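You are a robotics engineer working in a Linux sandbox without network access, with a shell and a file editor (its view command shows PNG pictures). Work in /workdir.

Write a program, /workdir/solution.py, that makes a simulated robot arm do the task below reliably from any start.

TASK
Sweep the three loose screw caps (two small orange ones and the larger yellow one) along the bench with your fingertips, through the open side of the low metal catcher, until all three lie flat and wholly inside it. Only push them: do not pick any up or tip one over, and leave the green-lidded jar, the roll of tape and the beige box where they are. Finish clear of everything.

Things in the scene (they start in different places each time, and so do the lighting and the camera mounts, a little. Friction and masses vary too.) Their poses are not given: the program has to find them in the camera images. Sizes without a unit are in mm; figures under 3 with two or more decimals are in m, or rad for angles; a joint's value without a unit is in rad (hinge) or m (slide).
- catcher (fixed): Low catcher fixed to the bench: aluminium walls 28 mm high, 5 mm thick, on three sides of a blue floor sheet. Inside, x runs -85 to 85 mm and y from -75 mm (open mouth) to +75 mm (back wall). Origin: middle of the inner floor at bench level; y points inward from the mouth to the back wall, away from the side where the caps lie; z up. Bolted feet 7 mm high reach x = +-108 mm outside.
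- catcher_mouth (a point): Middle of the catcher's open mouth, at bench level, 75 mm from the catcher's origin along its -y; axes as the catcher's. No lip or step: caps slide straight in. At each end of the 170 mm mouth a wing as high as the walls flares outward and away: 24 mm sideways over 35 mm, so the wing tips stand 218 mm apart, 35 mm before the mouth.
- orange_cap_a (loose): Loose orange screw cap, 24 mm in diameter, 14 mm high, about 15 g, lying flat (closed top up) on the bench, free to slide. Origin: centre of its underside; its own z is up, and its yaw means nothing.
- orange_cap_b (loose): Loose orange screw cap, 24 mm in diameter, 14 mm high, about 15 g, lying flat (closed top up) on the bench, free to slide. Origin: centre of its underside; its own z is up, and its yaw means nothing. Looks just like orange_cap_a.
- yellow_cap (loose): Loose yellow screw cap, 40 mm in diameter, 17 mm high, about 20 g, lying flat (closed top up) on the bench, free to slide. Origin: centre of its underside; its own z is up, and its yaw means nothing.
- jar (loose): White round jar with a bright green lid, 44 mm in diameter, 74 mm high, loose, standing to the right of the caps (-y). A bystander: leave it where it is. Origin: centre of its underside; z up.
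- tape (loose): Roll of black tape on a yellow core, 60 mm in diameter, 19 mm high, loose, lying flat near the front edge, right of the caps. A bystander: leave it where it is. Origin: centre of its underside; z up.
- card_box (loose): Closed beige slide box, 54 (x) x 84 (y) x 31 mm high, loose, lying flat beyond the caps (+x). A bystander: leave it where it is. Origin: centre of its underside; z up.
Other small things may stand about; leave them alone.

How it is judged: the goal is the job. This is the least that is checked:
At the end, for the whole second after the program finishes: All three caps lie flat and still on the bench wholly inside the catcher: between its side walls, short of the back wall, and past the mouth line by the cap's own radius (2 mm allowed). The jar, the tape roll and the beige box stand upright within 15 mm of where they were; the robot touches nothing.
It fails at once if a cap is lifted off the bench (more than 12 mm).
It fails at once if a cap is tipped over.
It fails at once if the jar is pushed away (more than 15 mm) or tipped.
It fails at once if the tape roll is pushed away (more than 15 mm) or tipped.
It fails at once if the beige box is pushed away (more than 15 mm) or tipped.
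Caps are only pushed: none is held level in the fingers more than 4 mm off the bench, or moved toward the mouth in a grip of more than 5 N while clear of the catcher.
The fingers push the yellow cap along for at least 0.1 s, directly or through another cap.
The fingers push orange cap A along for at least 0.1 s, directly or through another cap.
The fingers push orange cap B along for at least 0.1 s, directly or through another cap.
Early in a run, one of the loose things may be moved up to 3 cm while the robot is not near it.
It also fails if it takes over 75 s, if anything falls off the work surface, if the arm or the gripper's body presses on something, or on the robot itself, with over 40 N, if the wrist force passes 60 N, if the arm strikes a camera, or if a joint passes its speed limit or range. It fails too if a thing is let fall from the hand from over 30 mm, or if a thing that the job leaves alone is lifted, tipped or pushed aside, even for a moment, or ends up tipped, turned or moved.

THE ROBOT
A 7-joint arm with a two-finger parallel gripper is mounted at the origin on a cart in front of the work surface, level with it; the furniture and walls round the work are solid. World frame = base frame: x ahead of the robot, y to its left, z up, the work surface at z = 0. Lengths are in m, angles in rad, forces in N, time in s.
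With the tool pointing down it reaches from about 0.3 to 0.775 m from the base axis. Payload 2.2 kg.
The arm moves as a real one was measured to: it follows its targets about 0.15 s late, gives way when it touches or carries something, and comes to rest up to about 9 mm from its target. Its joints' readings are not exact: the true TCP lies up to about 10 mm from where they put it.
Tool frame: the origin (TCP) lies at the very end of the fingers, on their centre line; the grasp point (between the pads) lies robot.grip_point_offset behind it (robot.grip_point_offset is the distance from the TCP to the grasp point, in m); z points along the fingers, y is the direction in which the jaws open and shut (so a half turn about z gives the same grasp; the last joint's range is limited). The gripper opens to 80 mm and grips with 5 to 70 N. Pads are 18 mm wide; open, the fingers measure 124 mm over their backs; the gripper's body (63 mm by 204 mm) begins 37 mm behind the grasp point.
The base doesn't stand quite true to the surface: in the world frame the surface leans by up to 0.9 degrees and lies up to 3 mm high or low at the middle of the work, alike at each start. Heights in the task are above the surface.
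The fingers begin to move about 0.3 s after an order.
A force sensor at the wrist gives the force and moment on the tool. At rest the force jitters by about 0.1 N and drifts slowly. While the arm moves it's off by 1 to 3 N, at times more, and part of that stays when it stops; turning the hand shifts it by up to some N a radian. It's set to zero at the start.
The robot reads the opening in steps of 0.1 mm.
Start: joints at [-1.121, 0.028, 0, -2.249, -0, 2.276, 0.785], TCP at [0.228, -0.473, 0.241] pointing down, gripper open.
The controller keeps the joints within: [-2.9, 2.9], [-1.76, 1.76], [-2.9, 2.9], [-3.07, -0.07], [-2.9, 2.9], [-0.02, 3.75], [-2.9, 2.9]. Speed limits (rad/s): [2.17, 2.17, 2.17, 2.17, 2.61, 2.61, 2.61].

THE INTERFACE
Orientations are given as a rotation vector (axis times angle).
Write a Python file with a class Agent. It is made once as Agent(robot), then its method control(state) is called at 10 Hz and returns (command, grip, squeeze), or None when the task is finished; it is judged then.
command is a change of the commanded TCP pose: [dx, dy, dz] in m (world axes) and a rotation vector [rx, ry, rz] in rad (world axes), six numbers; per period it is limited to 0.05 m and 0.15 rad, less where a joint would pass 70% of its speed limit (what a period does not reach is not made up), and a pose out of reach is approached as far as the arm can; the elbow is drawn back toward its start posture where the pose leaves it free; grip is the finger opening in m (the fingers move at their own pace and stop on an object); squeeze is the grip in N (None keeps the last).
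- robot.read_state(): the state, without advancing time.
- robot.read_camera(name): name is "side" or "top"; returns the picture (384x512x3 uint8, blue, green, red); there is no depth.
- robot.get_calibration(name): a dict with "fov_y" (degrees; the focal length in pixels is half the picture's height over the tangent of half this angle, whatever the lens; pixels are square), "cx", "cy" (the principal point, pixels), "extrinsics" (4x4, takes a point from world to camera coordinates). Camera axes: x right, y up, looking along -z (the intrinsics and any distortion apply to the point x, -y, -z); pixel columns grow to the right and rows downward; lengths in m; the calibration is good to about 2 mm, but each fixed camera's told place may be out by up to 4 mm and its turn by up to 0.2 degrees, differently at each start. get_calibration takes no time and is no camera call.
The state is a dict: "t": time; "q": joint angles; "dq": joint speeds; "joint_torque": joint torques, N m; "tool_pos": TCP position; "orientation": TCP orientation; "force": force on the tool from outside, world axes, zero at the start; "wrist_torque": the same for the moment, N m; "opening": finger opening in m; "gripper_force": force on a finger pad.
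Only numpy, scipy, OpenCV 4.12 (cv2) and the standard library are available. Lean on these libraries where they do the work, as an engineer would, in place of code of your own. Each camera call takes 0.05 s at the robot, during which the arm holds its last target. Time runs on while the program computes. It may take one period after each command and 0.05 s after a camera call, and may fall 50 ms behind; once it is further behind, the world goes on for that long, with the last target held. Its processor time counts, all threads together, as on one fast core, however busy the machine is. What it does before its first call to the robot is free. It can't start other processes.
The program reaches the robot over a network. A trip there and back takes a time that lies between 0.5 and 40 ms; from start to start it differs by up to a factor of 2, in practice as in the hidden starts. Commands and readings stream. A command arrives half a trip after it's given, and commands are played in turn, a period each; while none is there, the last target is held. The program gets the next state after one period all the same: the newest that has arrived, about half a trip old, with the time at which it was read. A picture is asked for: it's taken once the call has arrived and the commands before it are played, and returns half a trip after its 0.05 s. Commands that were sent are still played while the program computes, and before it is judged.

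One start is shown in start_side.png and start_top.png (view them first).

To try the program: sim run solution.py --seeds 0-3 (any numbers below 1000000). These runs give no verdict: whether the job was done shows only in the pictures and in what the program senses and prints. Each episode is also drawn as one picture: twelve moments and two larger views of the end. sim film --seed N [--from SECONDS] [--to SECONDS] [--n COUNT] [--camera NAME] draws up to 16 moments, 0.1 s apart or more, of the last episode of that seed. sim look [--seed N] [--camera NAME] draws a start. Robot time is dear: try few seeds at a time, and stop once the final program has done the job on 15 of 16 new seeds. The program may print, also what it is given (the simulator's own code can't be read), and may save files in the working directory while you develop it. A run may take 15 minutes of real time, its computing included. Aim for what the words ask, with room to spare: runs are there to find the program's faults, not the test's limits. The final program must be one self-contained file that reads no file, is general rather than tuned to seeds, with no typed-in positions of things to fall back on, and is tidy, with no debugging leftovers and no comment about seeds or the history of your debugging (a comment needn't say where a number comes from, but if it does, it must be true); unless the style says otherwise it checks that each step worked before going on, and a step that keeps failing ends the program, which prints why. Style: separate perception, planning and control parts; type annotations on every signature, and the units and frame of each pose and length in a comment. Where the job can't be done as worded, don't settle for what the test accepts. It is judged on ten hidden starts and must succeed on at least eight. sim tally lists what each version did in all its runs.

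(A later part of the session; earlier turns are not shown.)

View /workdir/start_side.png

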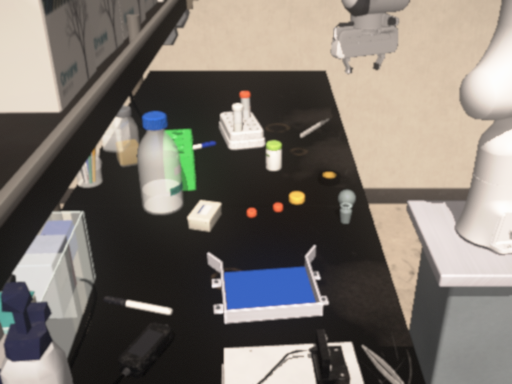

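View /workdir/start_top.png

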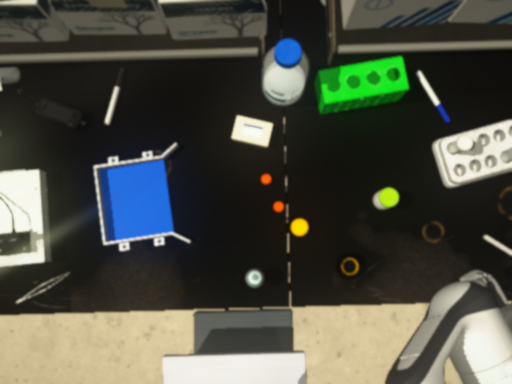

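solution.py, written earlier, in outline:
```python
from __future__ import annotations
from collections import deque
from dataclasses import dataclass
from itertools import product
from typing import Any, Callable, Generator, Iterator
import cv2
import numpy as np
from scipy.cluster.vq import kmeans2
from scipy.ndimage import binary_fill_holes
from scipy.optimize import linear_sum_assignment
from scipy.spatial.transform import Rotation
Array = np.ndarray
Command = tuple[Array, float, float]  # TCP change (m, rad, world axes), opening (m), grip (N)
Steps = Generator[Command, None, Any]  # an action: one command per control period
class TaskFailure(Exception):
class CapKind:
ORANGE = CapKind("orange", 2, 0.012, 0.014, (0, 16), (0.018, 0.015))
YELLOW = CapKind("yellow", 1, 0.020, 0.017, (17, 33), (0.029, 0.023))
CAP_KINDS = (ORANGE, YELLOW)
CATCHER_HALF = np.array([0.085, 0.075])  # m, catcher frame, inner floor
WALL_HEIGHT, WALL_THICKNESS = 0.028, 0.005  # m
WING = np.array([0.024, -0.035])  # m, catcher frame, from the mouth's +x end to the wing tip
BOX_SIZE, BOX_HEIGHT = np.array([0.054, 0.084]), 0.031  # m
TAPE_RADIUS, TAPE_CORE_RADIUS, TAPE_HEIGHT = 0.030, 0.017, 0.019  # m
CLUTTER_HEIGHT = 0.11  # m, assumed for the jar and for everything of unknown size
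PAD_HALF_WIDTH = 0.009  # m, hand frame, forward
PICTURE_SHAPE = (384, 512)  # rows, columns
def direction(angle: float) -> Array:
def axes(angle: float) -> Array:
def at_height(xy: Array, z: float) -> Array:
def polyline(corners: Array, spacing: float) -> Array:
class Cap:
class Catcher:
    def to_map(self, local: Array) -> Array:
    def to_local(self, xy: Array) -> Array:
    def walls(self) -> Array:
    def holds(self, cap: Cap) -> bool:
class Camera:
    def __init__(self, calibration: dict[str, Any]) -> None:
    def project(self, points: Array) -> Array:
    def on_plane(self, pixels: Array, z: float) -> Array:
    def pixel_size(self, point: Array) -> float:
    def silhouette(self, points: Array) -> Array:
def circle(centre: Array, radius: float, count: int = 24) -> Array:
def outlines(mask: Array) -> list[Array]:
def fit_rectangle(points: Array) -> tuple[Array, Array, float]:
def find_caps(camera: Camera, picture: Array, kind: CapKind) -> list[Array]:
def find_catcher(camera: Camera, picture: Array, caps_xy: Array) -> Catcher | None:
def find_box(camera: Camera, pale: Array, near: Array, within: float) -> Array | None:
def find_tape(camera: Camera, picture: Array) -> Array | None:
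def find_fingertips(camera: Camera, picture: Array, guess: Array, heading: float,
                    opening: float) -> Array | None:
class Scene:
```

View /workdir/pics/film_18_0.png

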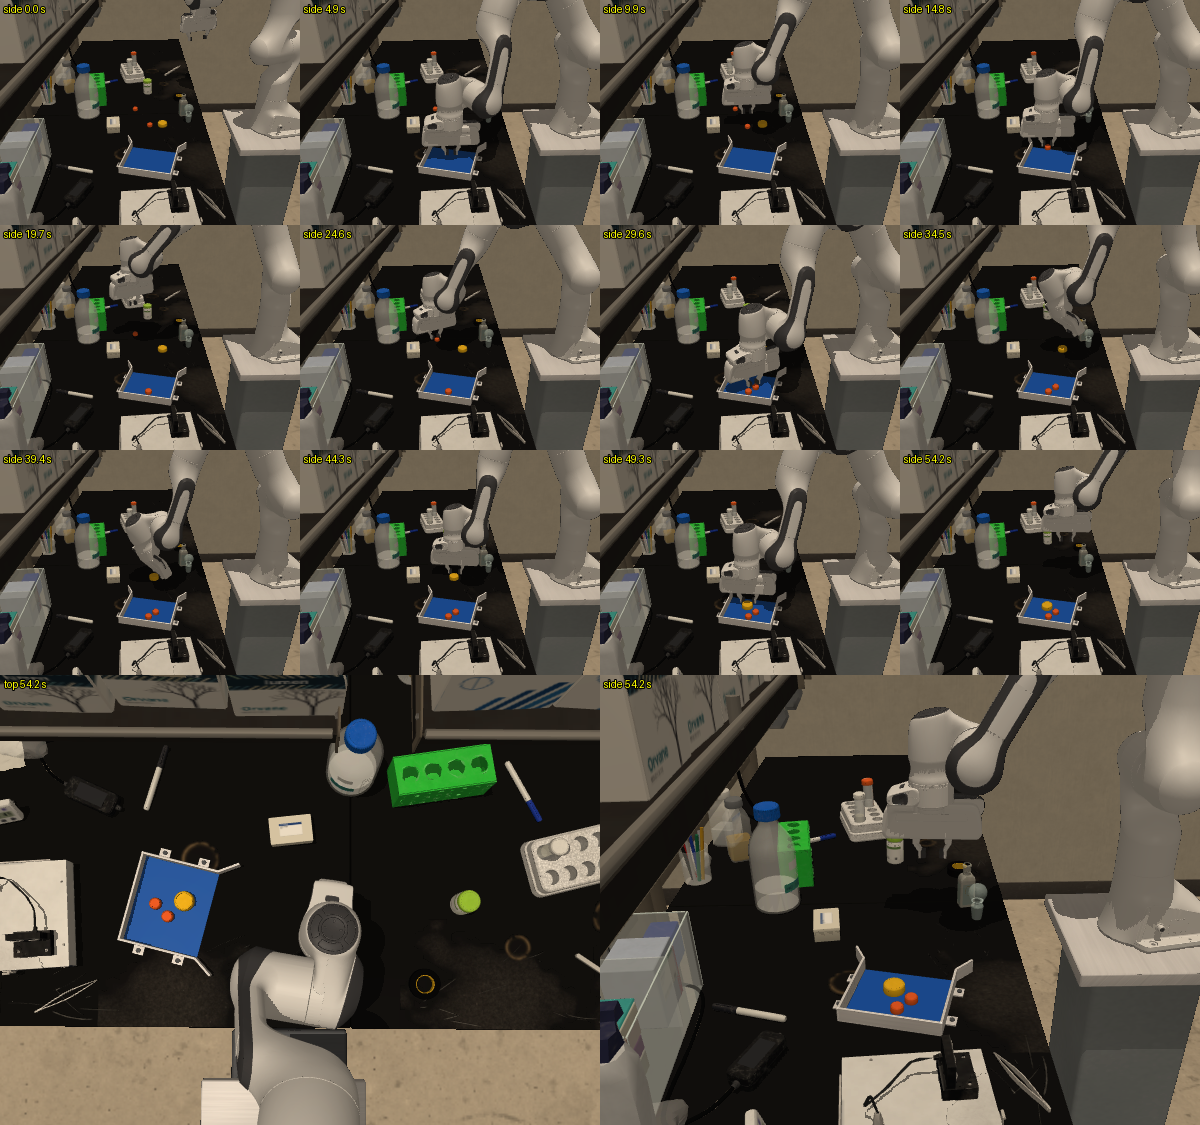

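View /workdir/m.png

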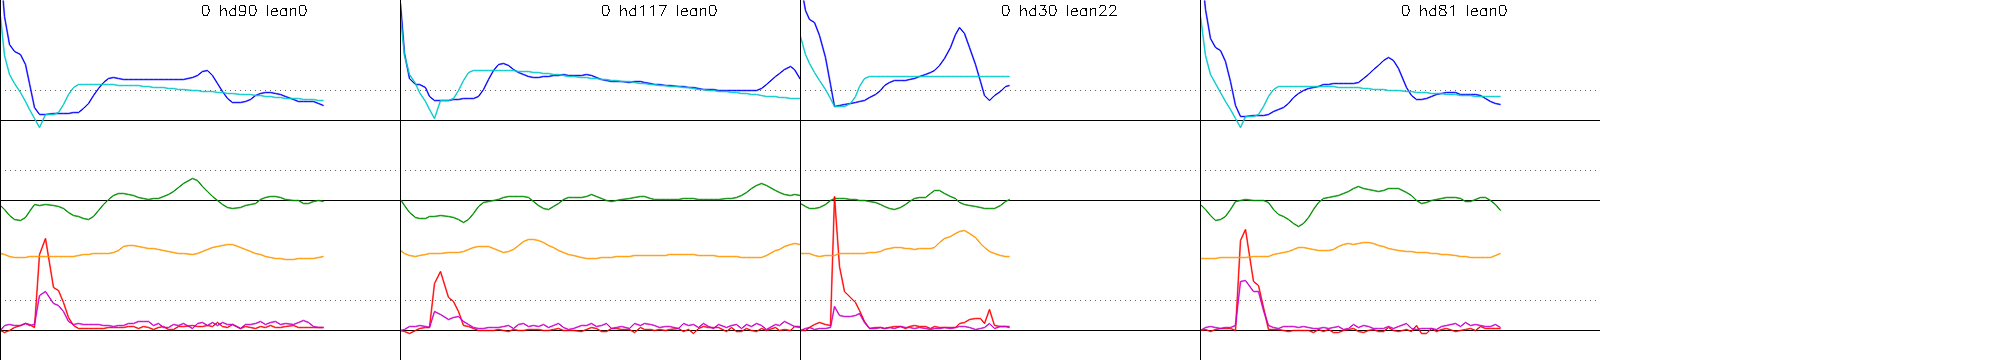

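```bash
cd /workdir/dev; cat > idn.py <<'E'
import sys,pickle,cv2,numpy as np
from scipy.spatial.transform import Rotation as R
sys.path.insert(0,'/workdir'); from solution import *
np.set_printoptions(precision=4,suppress=True,linewidth=200)
DH=[(0,.333,0),(0,0,-1),(0,.316,1),(.0825,0,1),(-.0825,.384,-1),(0,0,1),(.088,0,1)]
def fk(q):
    T=np.eye(4); o=[];z=[]
    for (a,d,al),t in zip(DH,q):
        A=np.eye(4); A[:3,:3]=R.from_euler('XZ',[al*np.pi/2,t]).as_matrix(); A[:3,3]=[a,0,0]+d*A[:3,2]; T=T@A; o.append(T[:3,3]); z.append(T[:3,2])
    return T,np.array(o),np.array(z)
def jac(l):
    T,o,z=fk(l['q']); return np.vstack([np.cross(z,l['tool_pos']-o).T,z.T])
log,pics,cal,ev=pickle.load(open('/workdir/data/run_0.pkl','rb'))
if __name__=='__main__':
  for l in log[::100]:
    T,_,_=fk(l['q']); print(l['q'],T[:3,:3].T@(l['tool_pos']-T[:3,3]))
  E=[];Q=[];DQ=[]
  for i in range(3,len(log)):
    l=log[i]; tr=(log[i-3]['trim']+log[i-2]['trim'])/2
    e=np.r_[l['due'][:3]+tr[:3]-l['tool_pos'],(R.from_rotvec(tr[3:])*hand_rotation(l['due'])*R.from_rotvec(l['orientation']).inv()).as_rotvec()]
    E.append(np.linalg.pinv(jac(l))@e); DQ.append(l['dq'])
  E=np.array(E);DQ=np.array(DQ); im=np.full((7*200,len(E)*4,3),255,np.uint8)
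  for j in range(7):
    y0=100+200*j; im[y0]=0; im[y0-40,::4]=0; im[y0+40,::4]=0
    x=np.arange(len(E))*4
    cv2.polylines(im,[np.c_[x,y0-np.clip(E[:,j]*4000,-99,99)].astype(np.int32)],False,(0,0,255),1,cv2.LINE_AA)
    cv2.polylines(im,[np.c_[x,y0-np.tanh(DQ[:,j]/.1)*80].astype(np.int32)],False,(255,0,0),1,cv2.LINE_AA)
  for a,b,*_ in ev: im[:,(a-3)*4]=(0,200,0); im[:,(b-3)*4]=(0,200,200)
  cv2.imwrite('/workdir/m.png',im)
E
python3 idn.py
```

View /workdir/m.png

```text
[-1.1211  0.0274  0.0001 -2.2492 -0.      2.276   0.7854] [-0.     -0.      0.2192]
[-0.0476  0.4988 -0.0255 -2.3429  0.0493  2.8405 -0.905 ] [ 0.     -0.      0.2192]
[-0.2674  0.6222 -0.0579 -1.9972  0.0662  2.6061 -1.6248] [ 0.     -0.      0.2192]
[ 0.3959  0.1    -0.1548 -2.4936 -0.2153  2.505  -0.2559] [ 0.     -0.      0.2192]
[-0.0207  0.0773 -0.0601 -2.5075  0.009   2.5745 -0.7256] [ 0.     -0.      0.2192]
```

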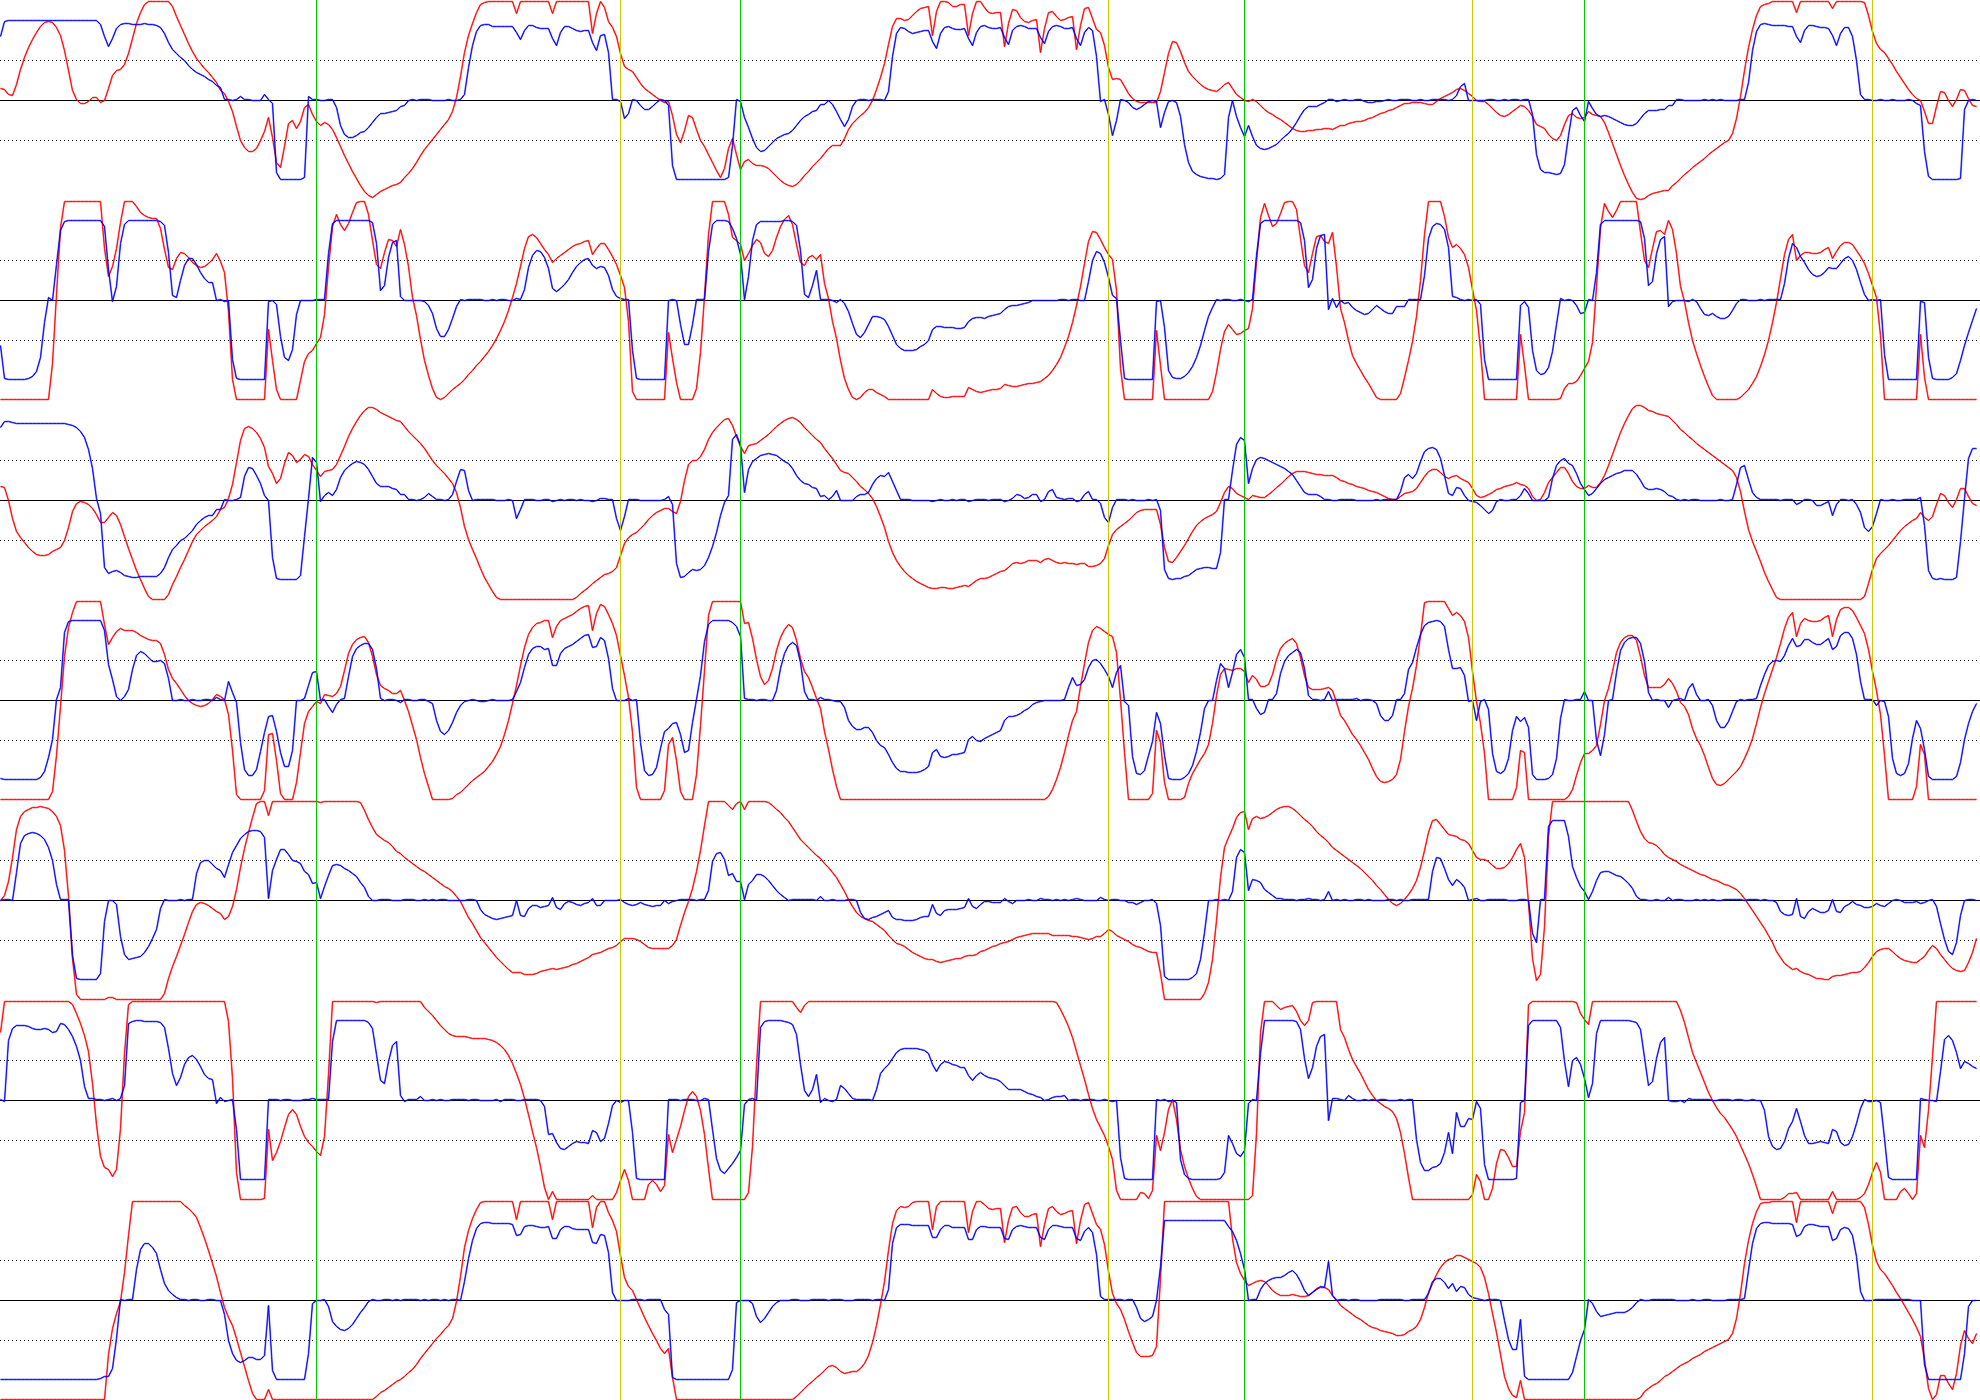

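```bash
cd /workdir/dev; cat > idn2.py <<'E'
from idn import *
def series(log,kind):
  E=[];DQ=[];X=[];Js=[]
  for i in range(4,len(log)):
    l=log[i]
    if abs(l['t']-log[i-3]['t']-.3)>.02 or max(abs(k['force'][2]) for k in log[i-2:i+1])>2: continue
    if kind=='p1':
        p=(log[i-1]['cmd']+log[i-2]['cmd'])/2; Rr=R.from_rotvec([log[i-1]['cr'],log[i-2]['cr']]).mean()
    else:
        tr=(log[i-3]['trim']+log[i-2]['trim'])/2; p=l['due'][:3]+tr[:3]; Rr=R.from_rotvec(tr[3:])*hand_rotation(l['due'])
    e=np.r_[p-l['tool_pos'],(Rr*R.from_rotvec(l['orientation']).inv()).as_rotvec()]
    E.append(np.linalg.pinv(jac(l))@e); DQ.append(l['dq']); X.append(e); Js.append(jac(l))
  return np.array(E),np.array(DQ),np.array(X),np.array(Js)
im=np.full((800,2000,3),255,np.uint8)
for lg,k,c in ((log,'r',(0,0,255)),(pickle.load(open('../data/p1.pkl','rb'))[0],'p1',(255,0,0))):
  E,DQ,X,Js=series(lg,k)
  for j in range(7):
    x0=250+500*(j%4); y0=200+400*(j//4); im[y0,x0-240:x0+240]=0; im[y0-190:y0+190,x0]=0
    for d in(-4,-3,-2,-1,1,2,3,4): im[y0+d*40,x0-240:x0+240:5]=120
    for e,v in zip(E[:,j],DQ[:,j]):
        if abs(v)<.4 and abs(e)<.048: cv2.circle(im,(int(x0+v*600),int(y0-e*4000)),2,c,-1)
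cv2.imwrite('../m.png',im)
E
python3 idn2.py
```

View /workdir/m.png

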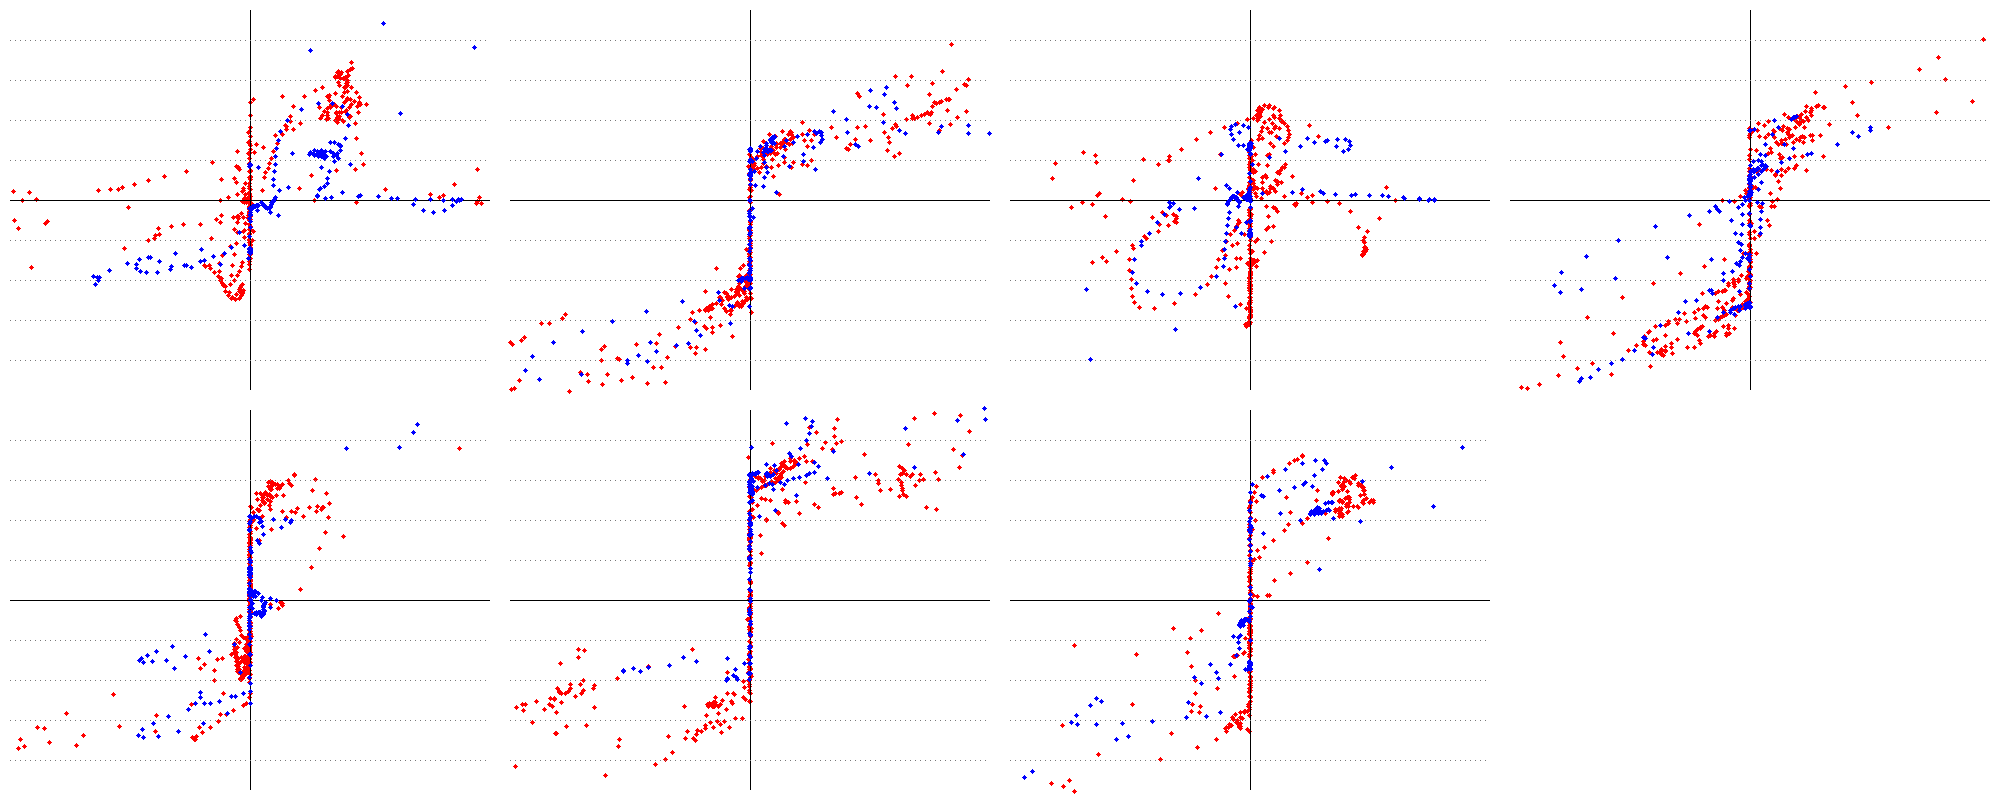

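```bash
cd /workdir/dev; cat > idn3.py <<'E'
from idn2 import *
from scipy.optimize import least_squares
D=[series(log,'r'),series(pickle.load(open('../data/p1.pkl','rb'))[0],'p1')]
E,DQ,X,Js=[np.concatenate([d[i] for d in D]) for i in range(4)]
V=np.einsum('nij,nj->ni',Js,DQ)
def tau(kr,kq,lag):
    K=np.array([750]*3+[kr]*3)
    return np.einsum('nij,ni->nj',Js,K*(X-lag*V))+kq*(E-lag*DQ)
ok=np.abs(DQ).max(1)<.35
def res(p):
    t=tau(p[0],np.r_[p[1],p[1],p[1],p[2],p[3],p[3],10],p[4]); r=[]
    for k,j in enumerate((1,3,5)):
        m=ok&(np.abs(DQ[:,j])>.015); r.append((t[m,j]-p[5+k]*np.sign(DQ[m,j])-p[8+k])/p[5+k])
    return np.concatenate(r)
s=least_squares(res,[15,30,25,25,.03,1,1,1,0,0,0],loss='soft_l1',f_scale=.1); print(s.x,np.std(s.fun))
p=s.x; T=tau(p[0],np.r_[p[1],p[1],p[1],p[2],p[3],p[3],10],p[4])
im=np.full((800,2000,3),255,np.uint8)
for j in range(7):
    x0=250+500*(j%4); y0=200+400*(j//4); im[y0,x0-240:x0+240]=0; im[y0-190:y0+190,x0]=0
    for d in(-2,-1,1,2): im[y0+d*80,x0-240:x0+240:5]=120
    for e,v in zip(T[ok,j],DQ[ok,j]):
        if abs(e)<2.4: cv2.circle(im,(int(x0+v*600),int(y0-e*80)),2,(0,0,255),-1)
cv2.imwrite('../m.png',im)
E
python3 idn3.py
```

View /workdir/m.png

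```text
[ 134.0616 8956.4834 1167.1351   92.0898    0.0261  167.5778   25.0507    5.4653  -55.5575   -5.9496    0.7449] 0.24811411771507674
```

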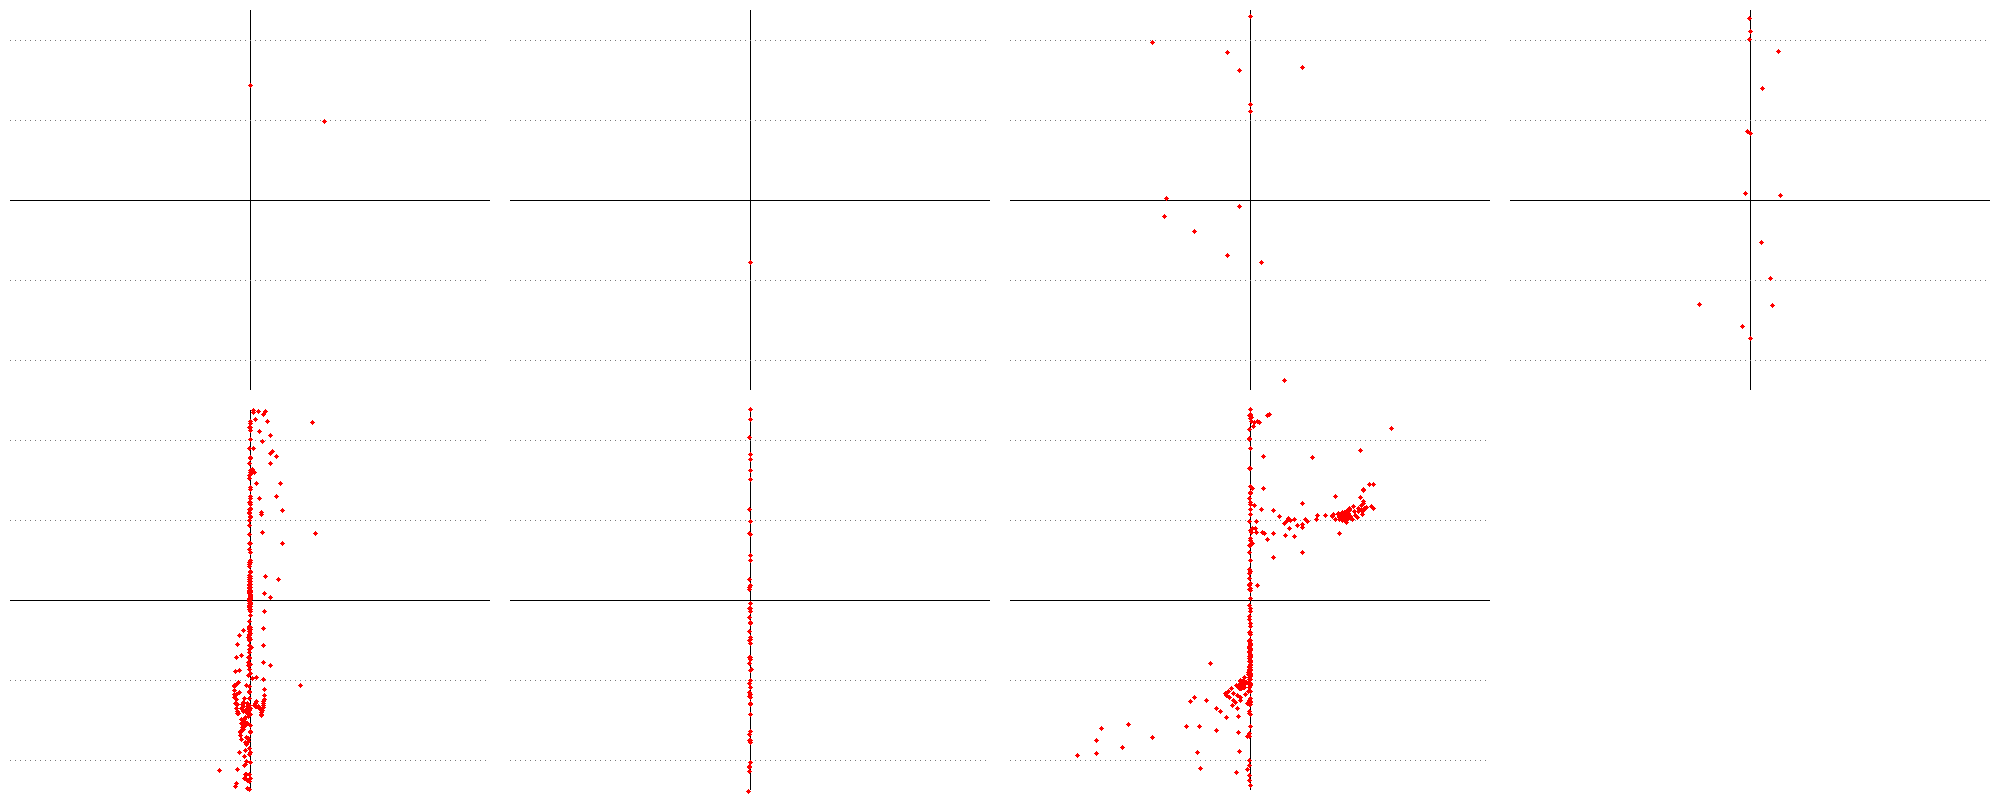

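```bash
cd /workdir/dev; cat > idn3.py <<'E'
from idn2 import *
D=[series(log,'r'),series(pickle.load(open('../data/p1.pkl','rb'))[0],'p1')]
E,DQ,X,Js=[np.concatenate([d[i] for d in D]) for i in range(4)]
ok=np.abs(DQ).max(1)<.3
P=[1,3,5]
for j in P:
    m=ok&(np.abs(DQ[:,j])>.012)
    o=[k for k in P if k!=j]
    A=np.c_[np.sign(DQ[m,j]),np.ones(m.sum()),DQ[m,j],E[m][:,o],DQ[m][:,o]]
    c=np.linalg.lstsq(A,E[m,j],rcond=None)[0]; print(j+1,m.sum(),c,np.std(A@c-E[m,j]))
    c=np.linalg.lstsq(A[:,:3],E[m,j],rcond=None)[0]; print('   ',c,np.std(A[:,:3]@c-E[m,j]))
a,b=ev[2][:2]
for l in log[a+10:b]: print('%.1f'%l['t'],(l['tool_pos']*1e3).round(1),(l['due'][:3]*1e3).round(1),(l['trim']*1e3).round(1),l['dq'][[0,1,3,5]].round(2),l['force'].round(1))
E
python3 idn3.py
```

```text
2 227 [ 0.0062 -0.0034  0.0538  0.6974  0.2228 -0.0533 -0.0441] 0.0019936285513491815
    [ 0.0169 -0.0064  0.0402] 0.0031480910178188428
4 212 [ 0.003   0.0001  0.0575  0.7399 -0.2747 -0.0248  0.0336] 0.0016716484851437559
    [ 0.0114 -0.0067  0.1459] 0.006594219147586406
6 187 [ 0.018   0.0035  0.078   0.9999 -1.025  -0.0732  0.0588] 0.0025928447099559447
    [0.0274 0.0017 0.0108] 0.004782499063598506
34.6 [394.  -49.9  64.4] [395.9 -50.   53. ] [  6.6   2.    5.    9.2  -7.6 -19.7] [-0.05  0.31  0.05  0.29] [-6.7 -3.8  2. ]
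34.7 [395.3 -49.9  53.6] [395.9 -50.   41.6] [  6.8   1.9   5.    9.5  -8.9 -19.7] [-0.04  0.32  0.06  0.29] [-6.2 -3.8  2.1]
34.8 [396.1 -49.9  42.3] [395.9 -50.   30.2] [  6.7   1.9   5.    9.6  -9.9 -19.7] [-0.04  0.33  0.07  0.27] [-5.1 -4.1  2.2]
34.9 [396.6 -49.9  31.6] [395.9 -50.   20.4] [  6.5   1.9   5.    9.8 -10.9 -19.6] [-0.03  0.3   0.07  0.22] [-5.9 -3.3  1.5]
35.0 [397.1 -50.   23.1] [395.9 -50.   14. ] [  6.2   1.9   5.    9.9 -11.8 -19.5] [-0.02  0.21  0.07  0.14] [-6.  -4.5  1.1]
35.1 [397.8 -50.2  18.3] [395.9 -50.   10.9] [  5.6   1.9   2.7  10.1 -12.8 -19.3] [-0.01  0.1   0.04  0.06] [-5.8 -4.3  1. ]
35.2 [398.4 -50.2  16.8] [395.9 -50.    9.4] [  4.9   2.    0.5  10.2 -13.7 -19.1] [-0.01  0.02  0.01  0.03] [-5.5 -4.4  1.5]
35.3 [398.7 -50.1  16.2] [395.9 -50.    8. ] [  4.    2.   -1.9  10.3 -14.2 -18.8] [-0.01  0.03  0.    0.04] [-5.8 -4.5  2. ]
35.4 [398.4 -50.   14.2] [395.9 -50.    6.5] [  3.3   2.   -4.2  10.3 -14.7 -18.4] [-0.01  0.08  0.    0.08] [-5.8 -4.3  2.3]
35.5 [397.6 -49.9  10.4] [395.9 -50.    5.1] [  2.8   2.   -5.8  10.2 -15.1 -18. ] [-0.01  0.11 -0.    0.11] [-6.2 -4.5  2. ]
35.6 [396.4 -49.8   5.9] [395.9 -50.    3.6] [  2.6   1.9  -6.5  10.1 -15.5 -17.5] [-0.    0.12  0.    0.12] [-5.6 -4.6  1.9]
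35.7 [395.9 -49.7   2.3] [395.9 -50.    2.2] [  2.6   1.8   0.    9.9 -15.8 -16.9] [ 0.   -0.01  0.01 -0.03] [-9.5 -2.9 23.4]
35.8 [396.  -49.7   2.5] [395.9 -50.    2.3] [  2.6   1.7  -0.1   9.8 -15.9 -16. ] [ 0.  0. -0.  0.] [-8.1 -3.4 11.7]
35.9 [396.2 -49.7   2.7] [395.9 -50.    2.3] [  2.5   1.6  -0.2   9.8 -16.  -15.1] [-0.   -0.01  0.    0.  ] [-8.2 -4.   7.6]
36.0 [396.3 -49.7   2.8] [395.9 -50.    2.7] [  2.4   1.5  -0.2   9.7 -16.  -14.1] [-0. -0.  0.  0.] [-8.1 -3.8  6.4]
36.1 [396.3 -49.7   2.8] [395.9 -50.    4. ] [  2.3   1.4   0.2   9.6 -16.  -13.2] [ 0. -0.  0. -0.] [-8.4 -3.9  5.7]
36.2 [396.5 -49.7   3. ] [395.9 -50.    5.6] [  2.1   1.3   1.    9.5 -15.9 -12.2] [-0.   -0.    0.    0.01] [-8.6 -3.9  4.3]
36.3 [396.7 -49.7   3.3] [395.9 -50.    6.9] [  1.9   1.2   2.    9.4 -15.7 -11.2] [-0.   -0.01  0.    0.  ] [-7.1 -4.1  2.5]
36.4 [397.1 -49.7   3.7] [395.9 -50.    7.3] [  1.6   1.1   3.1   9.3 -15.4 -10.2] [ 0.   -0.01  0.   -0.  ] [-6.1 -4.2  1.4]
36.5 [397.6 -49.6   4.3] [395.9 -50.    7.3] [  1.1   1.    4.    9.2 -14.8  -9.3] [ 0.   -0.02 -0.   -0.  ] [-6.  -4.3  1.6]
36.6 [398.1 -49.6   5. ] [395.9 -50.    7.3] [  0.4   0.9   4.7   9.  -14.   -8.3] [-0.   -0.02  0.    0.  ] [-5.7 -4.2  1.5]
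36.7 [398.7 -49.6   5.7] [395.9 -50.    7.3] [ -0.4   0.8   5.2   8.8 -12.9  -7.2] [-0.   -0.02  0.   -0.  ] [-6.  -4.2  1.4]
36.8 [399.2 -49.7   6.3] [395.9 -50.    7.3] [ -1.4   0.7   5.5   8.6 -11.6  -6.2] [-0.   -0.01 -0.    0.  ] [-6.  -4.1  1.6]
36.9 [399.4 -49.8   6.6] [395.9 -50.    7.3] [ -2.5   0.6   5.7   8.3 -10.1  -5.1] [-0.   -0.01 -0.   -0.  ] [-5.9 -4.2  1.7]
37.0 [398.9 -49.8   6.6] [395.9 -50.    7.3] [-3.4  0.5  5.9  8.1 -8.8 -3.9] [-0.   -0.01 -0.02  0.  ] [-5.7 -4.   1.7]
37.1 [397.9 -49.7   6.6] [395.9 -50.    7.3] [-4.   0.4  6.1  7.8 -7.6 -2.8] [-0.   -0.01 -0.03  0.  ] [-5.7 -4.2  1.4]
37.2 [396.9 -49.6   6.7] [395.9 -50.    7.3] [-4.3  0.3  6.3  7.5 -6.5 -1.6] [ 0.   -0.02 -0.03 -0.  ] [-5.9 -4.1  1.7]
37.3 [396.1 -49.6   6.9] [395.9 -50.    7.3] [-4.3  0.2  6.4  7.1 -5.6 -0.4] [-0.   -0.02 -0.02 -0.  ] [-5.8 -4.3  1.8]
37.4 [396.  -49.5   7.2] [396.3 -49.8   7.3] [-4.2  0.1  6.4  6.7 -4.6  0.9] [-0.   -0.01  0.   -0.  ] [-5.8 -4.2  1.6]
37.5 [396.2 -49.3   7.5] [397.5 -49.1   7.3] [-4.1 -0.   6.3  6.3 -3.5  2. ] [ 0.   -0.01  0.    0.  ] [-5.7 -4.5  1.6]
37.6 [396.7 -48.3   7.9] [399.6 -47.9   7.3] [-4.  -0.3  6.2  5.7 -2.3  2.9] [ 0.   -0.01  0.01 -0.  ] [-6.  -4.4  1.4]
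37.7 [398.3 -46.8   8.3] [402.  -46.5   7.3] [-3.7 -0.7  5.9  5.  -0.6  3.4] [0.   0.   0.04 0.  ] [-6.3 -4.6  1.6]
37.8 [401.1 -45.3   9.1] [404.4 -45.1   7.3] [-3.5 -1.1  5.3  4.1  1.7  3.4] [-0.    0.    0.05  0.  ] [-6.1 -4.4  1.6]
37.9 [404.3 -43.9  10.3] [407.5 -43.3   7.3] [-3.3 -1.4  4.4  3.1  4.5  2.9] [-0.    0.    0.08 -0.05] [-6.4 -4.4  1.5]
38.0 [408.2 -42.2  12. ] [412.  -40.7   7.3] [-3.2 -1.6  3.   2.1  7.7  2. ] [ 0.    0.    0.12 -0.1 ] [-5.8 -4.5  1.6]
38.1 [413.4 -39.7  14.3] [417.8 -37.4   7.3] [-3.2 -1.6  0.9  1.2 10.9  0.2] [-0.    0.03  0.17 -0.14] [-6.2 -4.2  1.5]
38.2 [419.6 -36.8  15.4] [424.3 -33.6   7.3] [-3.3 -1.5 -1.5  0.4 14.1 -2.4] [-0.    0.1   0.22 -0.14] [-6.6 -4.3  2.1]
38.3 [425.8 -33.6  14.4] [430.8 -29.9   7.3] [-3.4 -1.3 -3.7 -0.2 16.9 -5.5] [ 0.    0.16  0.25 -0.12] [-6.5 -4.2  2.2]
38.4 [432.1 -30.3  12.1] [437.3 -26.1   7.3] [-3.5 -1.1 -5.1 -0.8 19.2 -8.6] [ 0.    0.19  0.26 -0.12] [-6.4 -4.7  2.8]
38.5 [437.7 -27.2   9.2] [442.7 -23.    7.3] [ -3.7  -0.8  -5.7  -1.3  20.8 -11.3] [ 0.    0.18  0.23 -0.11] [-5.9 -4.4  3. ]
38.6 [441.5 -25.1   6.4] [445.9 -21.1   7.3] [ -2.4   0.4  -5.4  -1.8  21.8 -13.5] [ 0.    0.14  0.16 -0.08] [-6.1 -4.3  2.9]
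38.7 [443.1 -24.3   4.1] [447.  -20.5   7.3] [ -1.2   1.6  -4.5  -2.1  22.  -15.3] [-0.    0.08  0.07 -0.04] [-6.2 -4.2  2.2]
38.8 [443.4 -24.2   3.3] [447.  -20.5   7.3] [ -0.1   2.7  -3.3  -2.3  21.6 -16.5] [ 0.    0.    0.04 -0.08] [-7.  -4.6  4.5]
38.9 [444.3 -23.6   4. ] [447.  -20.5   7.3] [  0.7   3.6  -2.4  -2.3  21.1 -17.2] [ 0.01  0.    0.04 -0.02] [-6.3 -4.4  1.8]
39.0 [446.1 -22.    4.8] [447.  -20.5   7.3] [  0.9   4.1  -1.6  -2.6  20.8 -17.8] [ 0.02  0.    0.04 -0.03] [-5.6 -4.   1.7]
39.1 [447.4 -20.6   5.5] [447.  -20.5   7.3] [  0.8   4.1  -1.1  -2.7  20.7 -18.3] [ 0.02 -0.    0.03 -0.03] [-5.9 -4.   1.6]
39.2 [447.5 -20.    5.8] [445.9 -21.2   7.3] [  0.8   4.   -0.7  -2.8  20.4 -18.7] [-0.    0.   -0.   -0.02] [-6.  -3.9  1.5]
```

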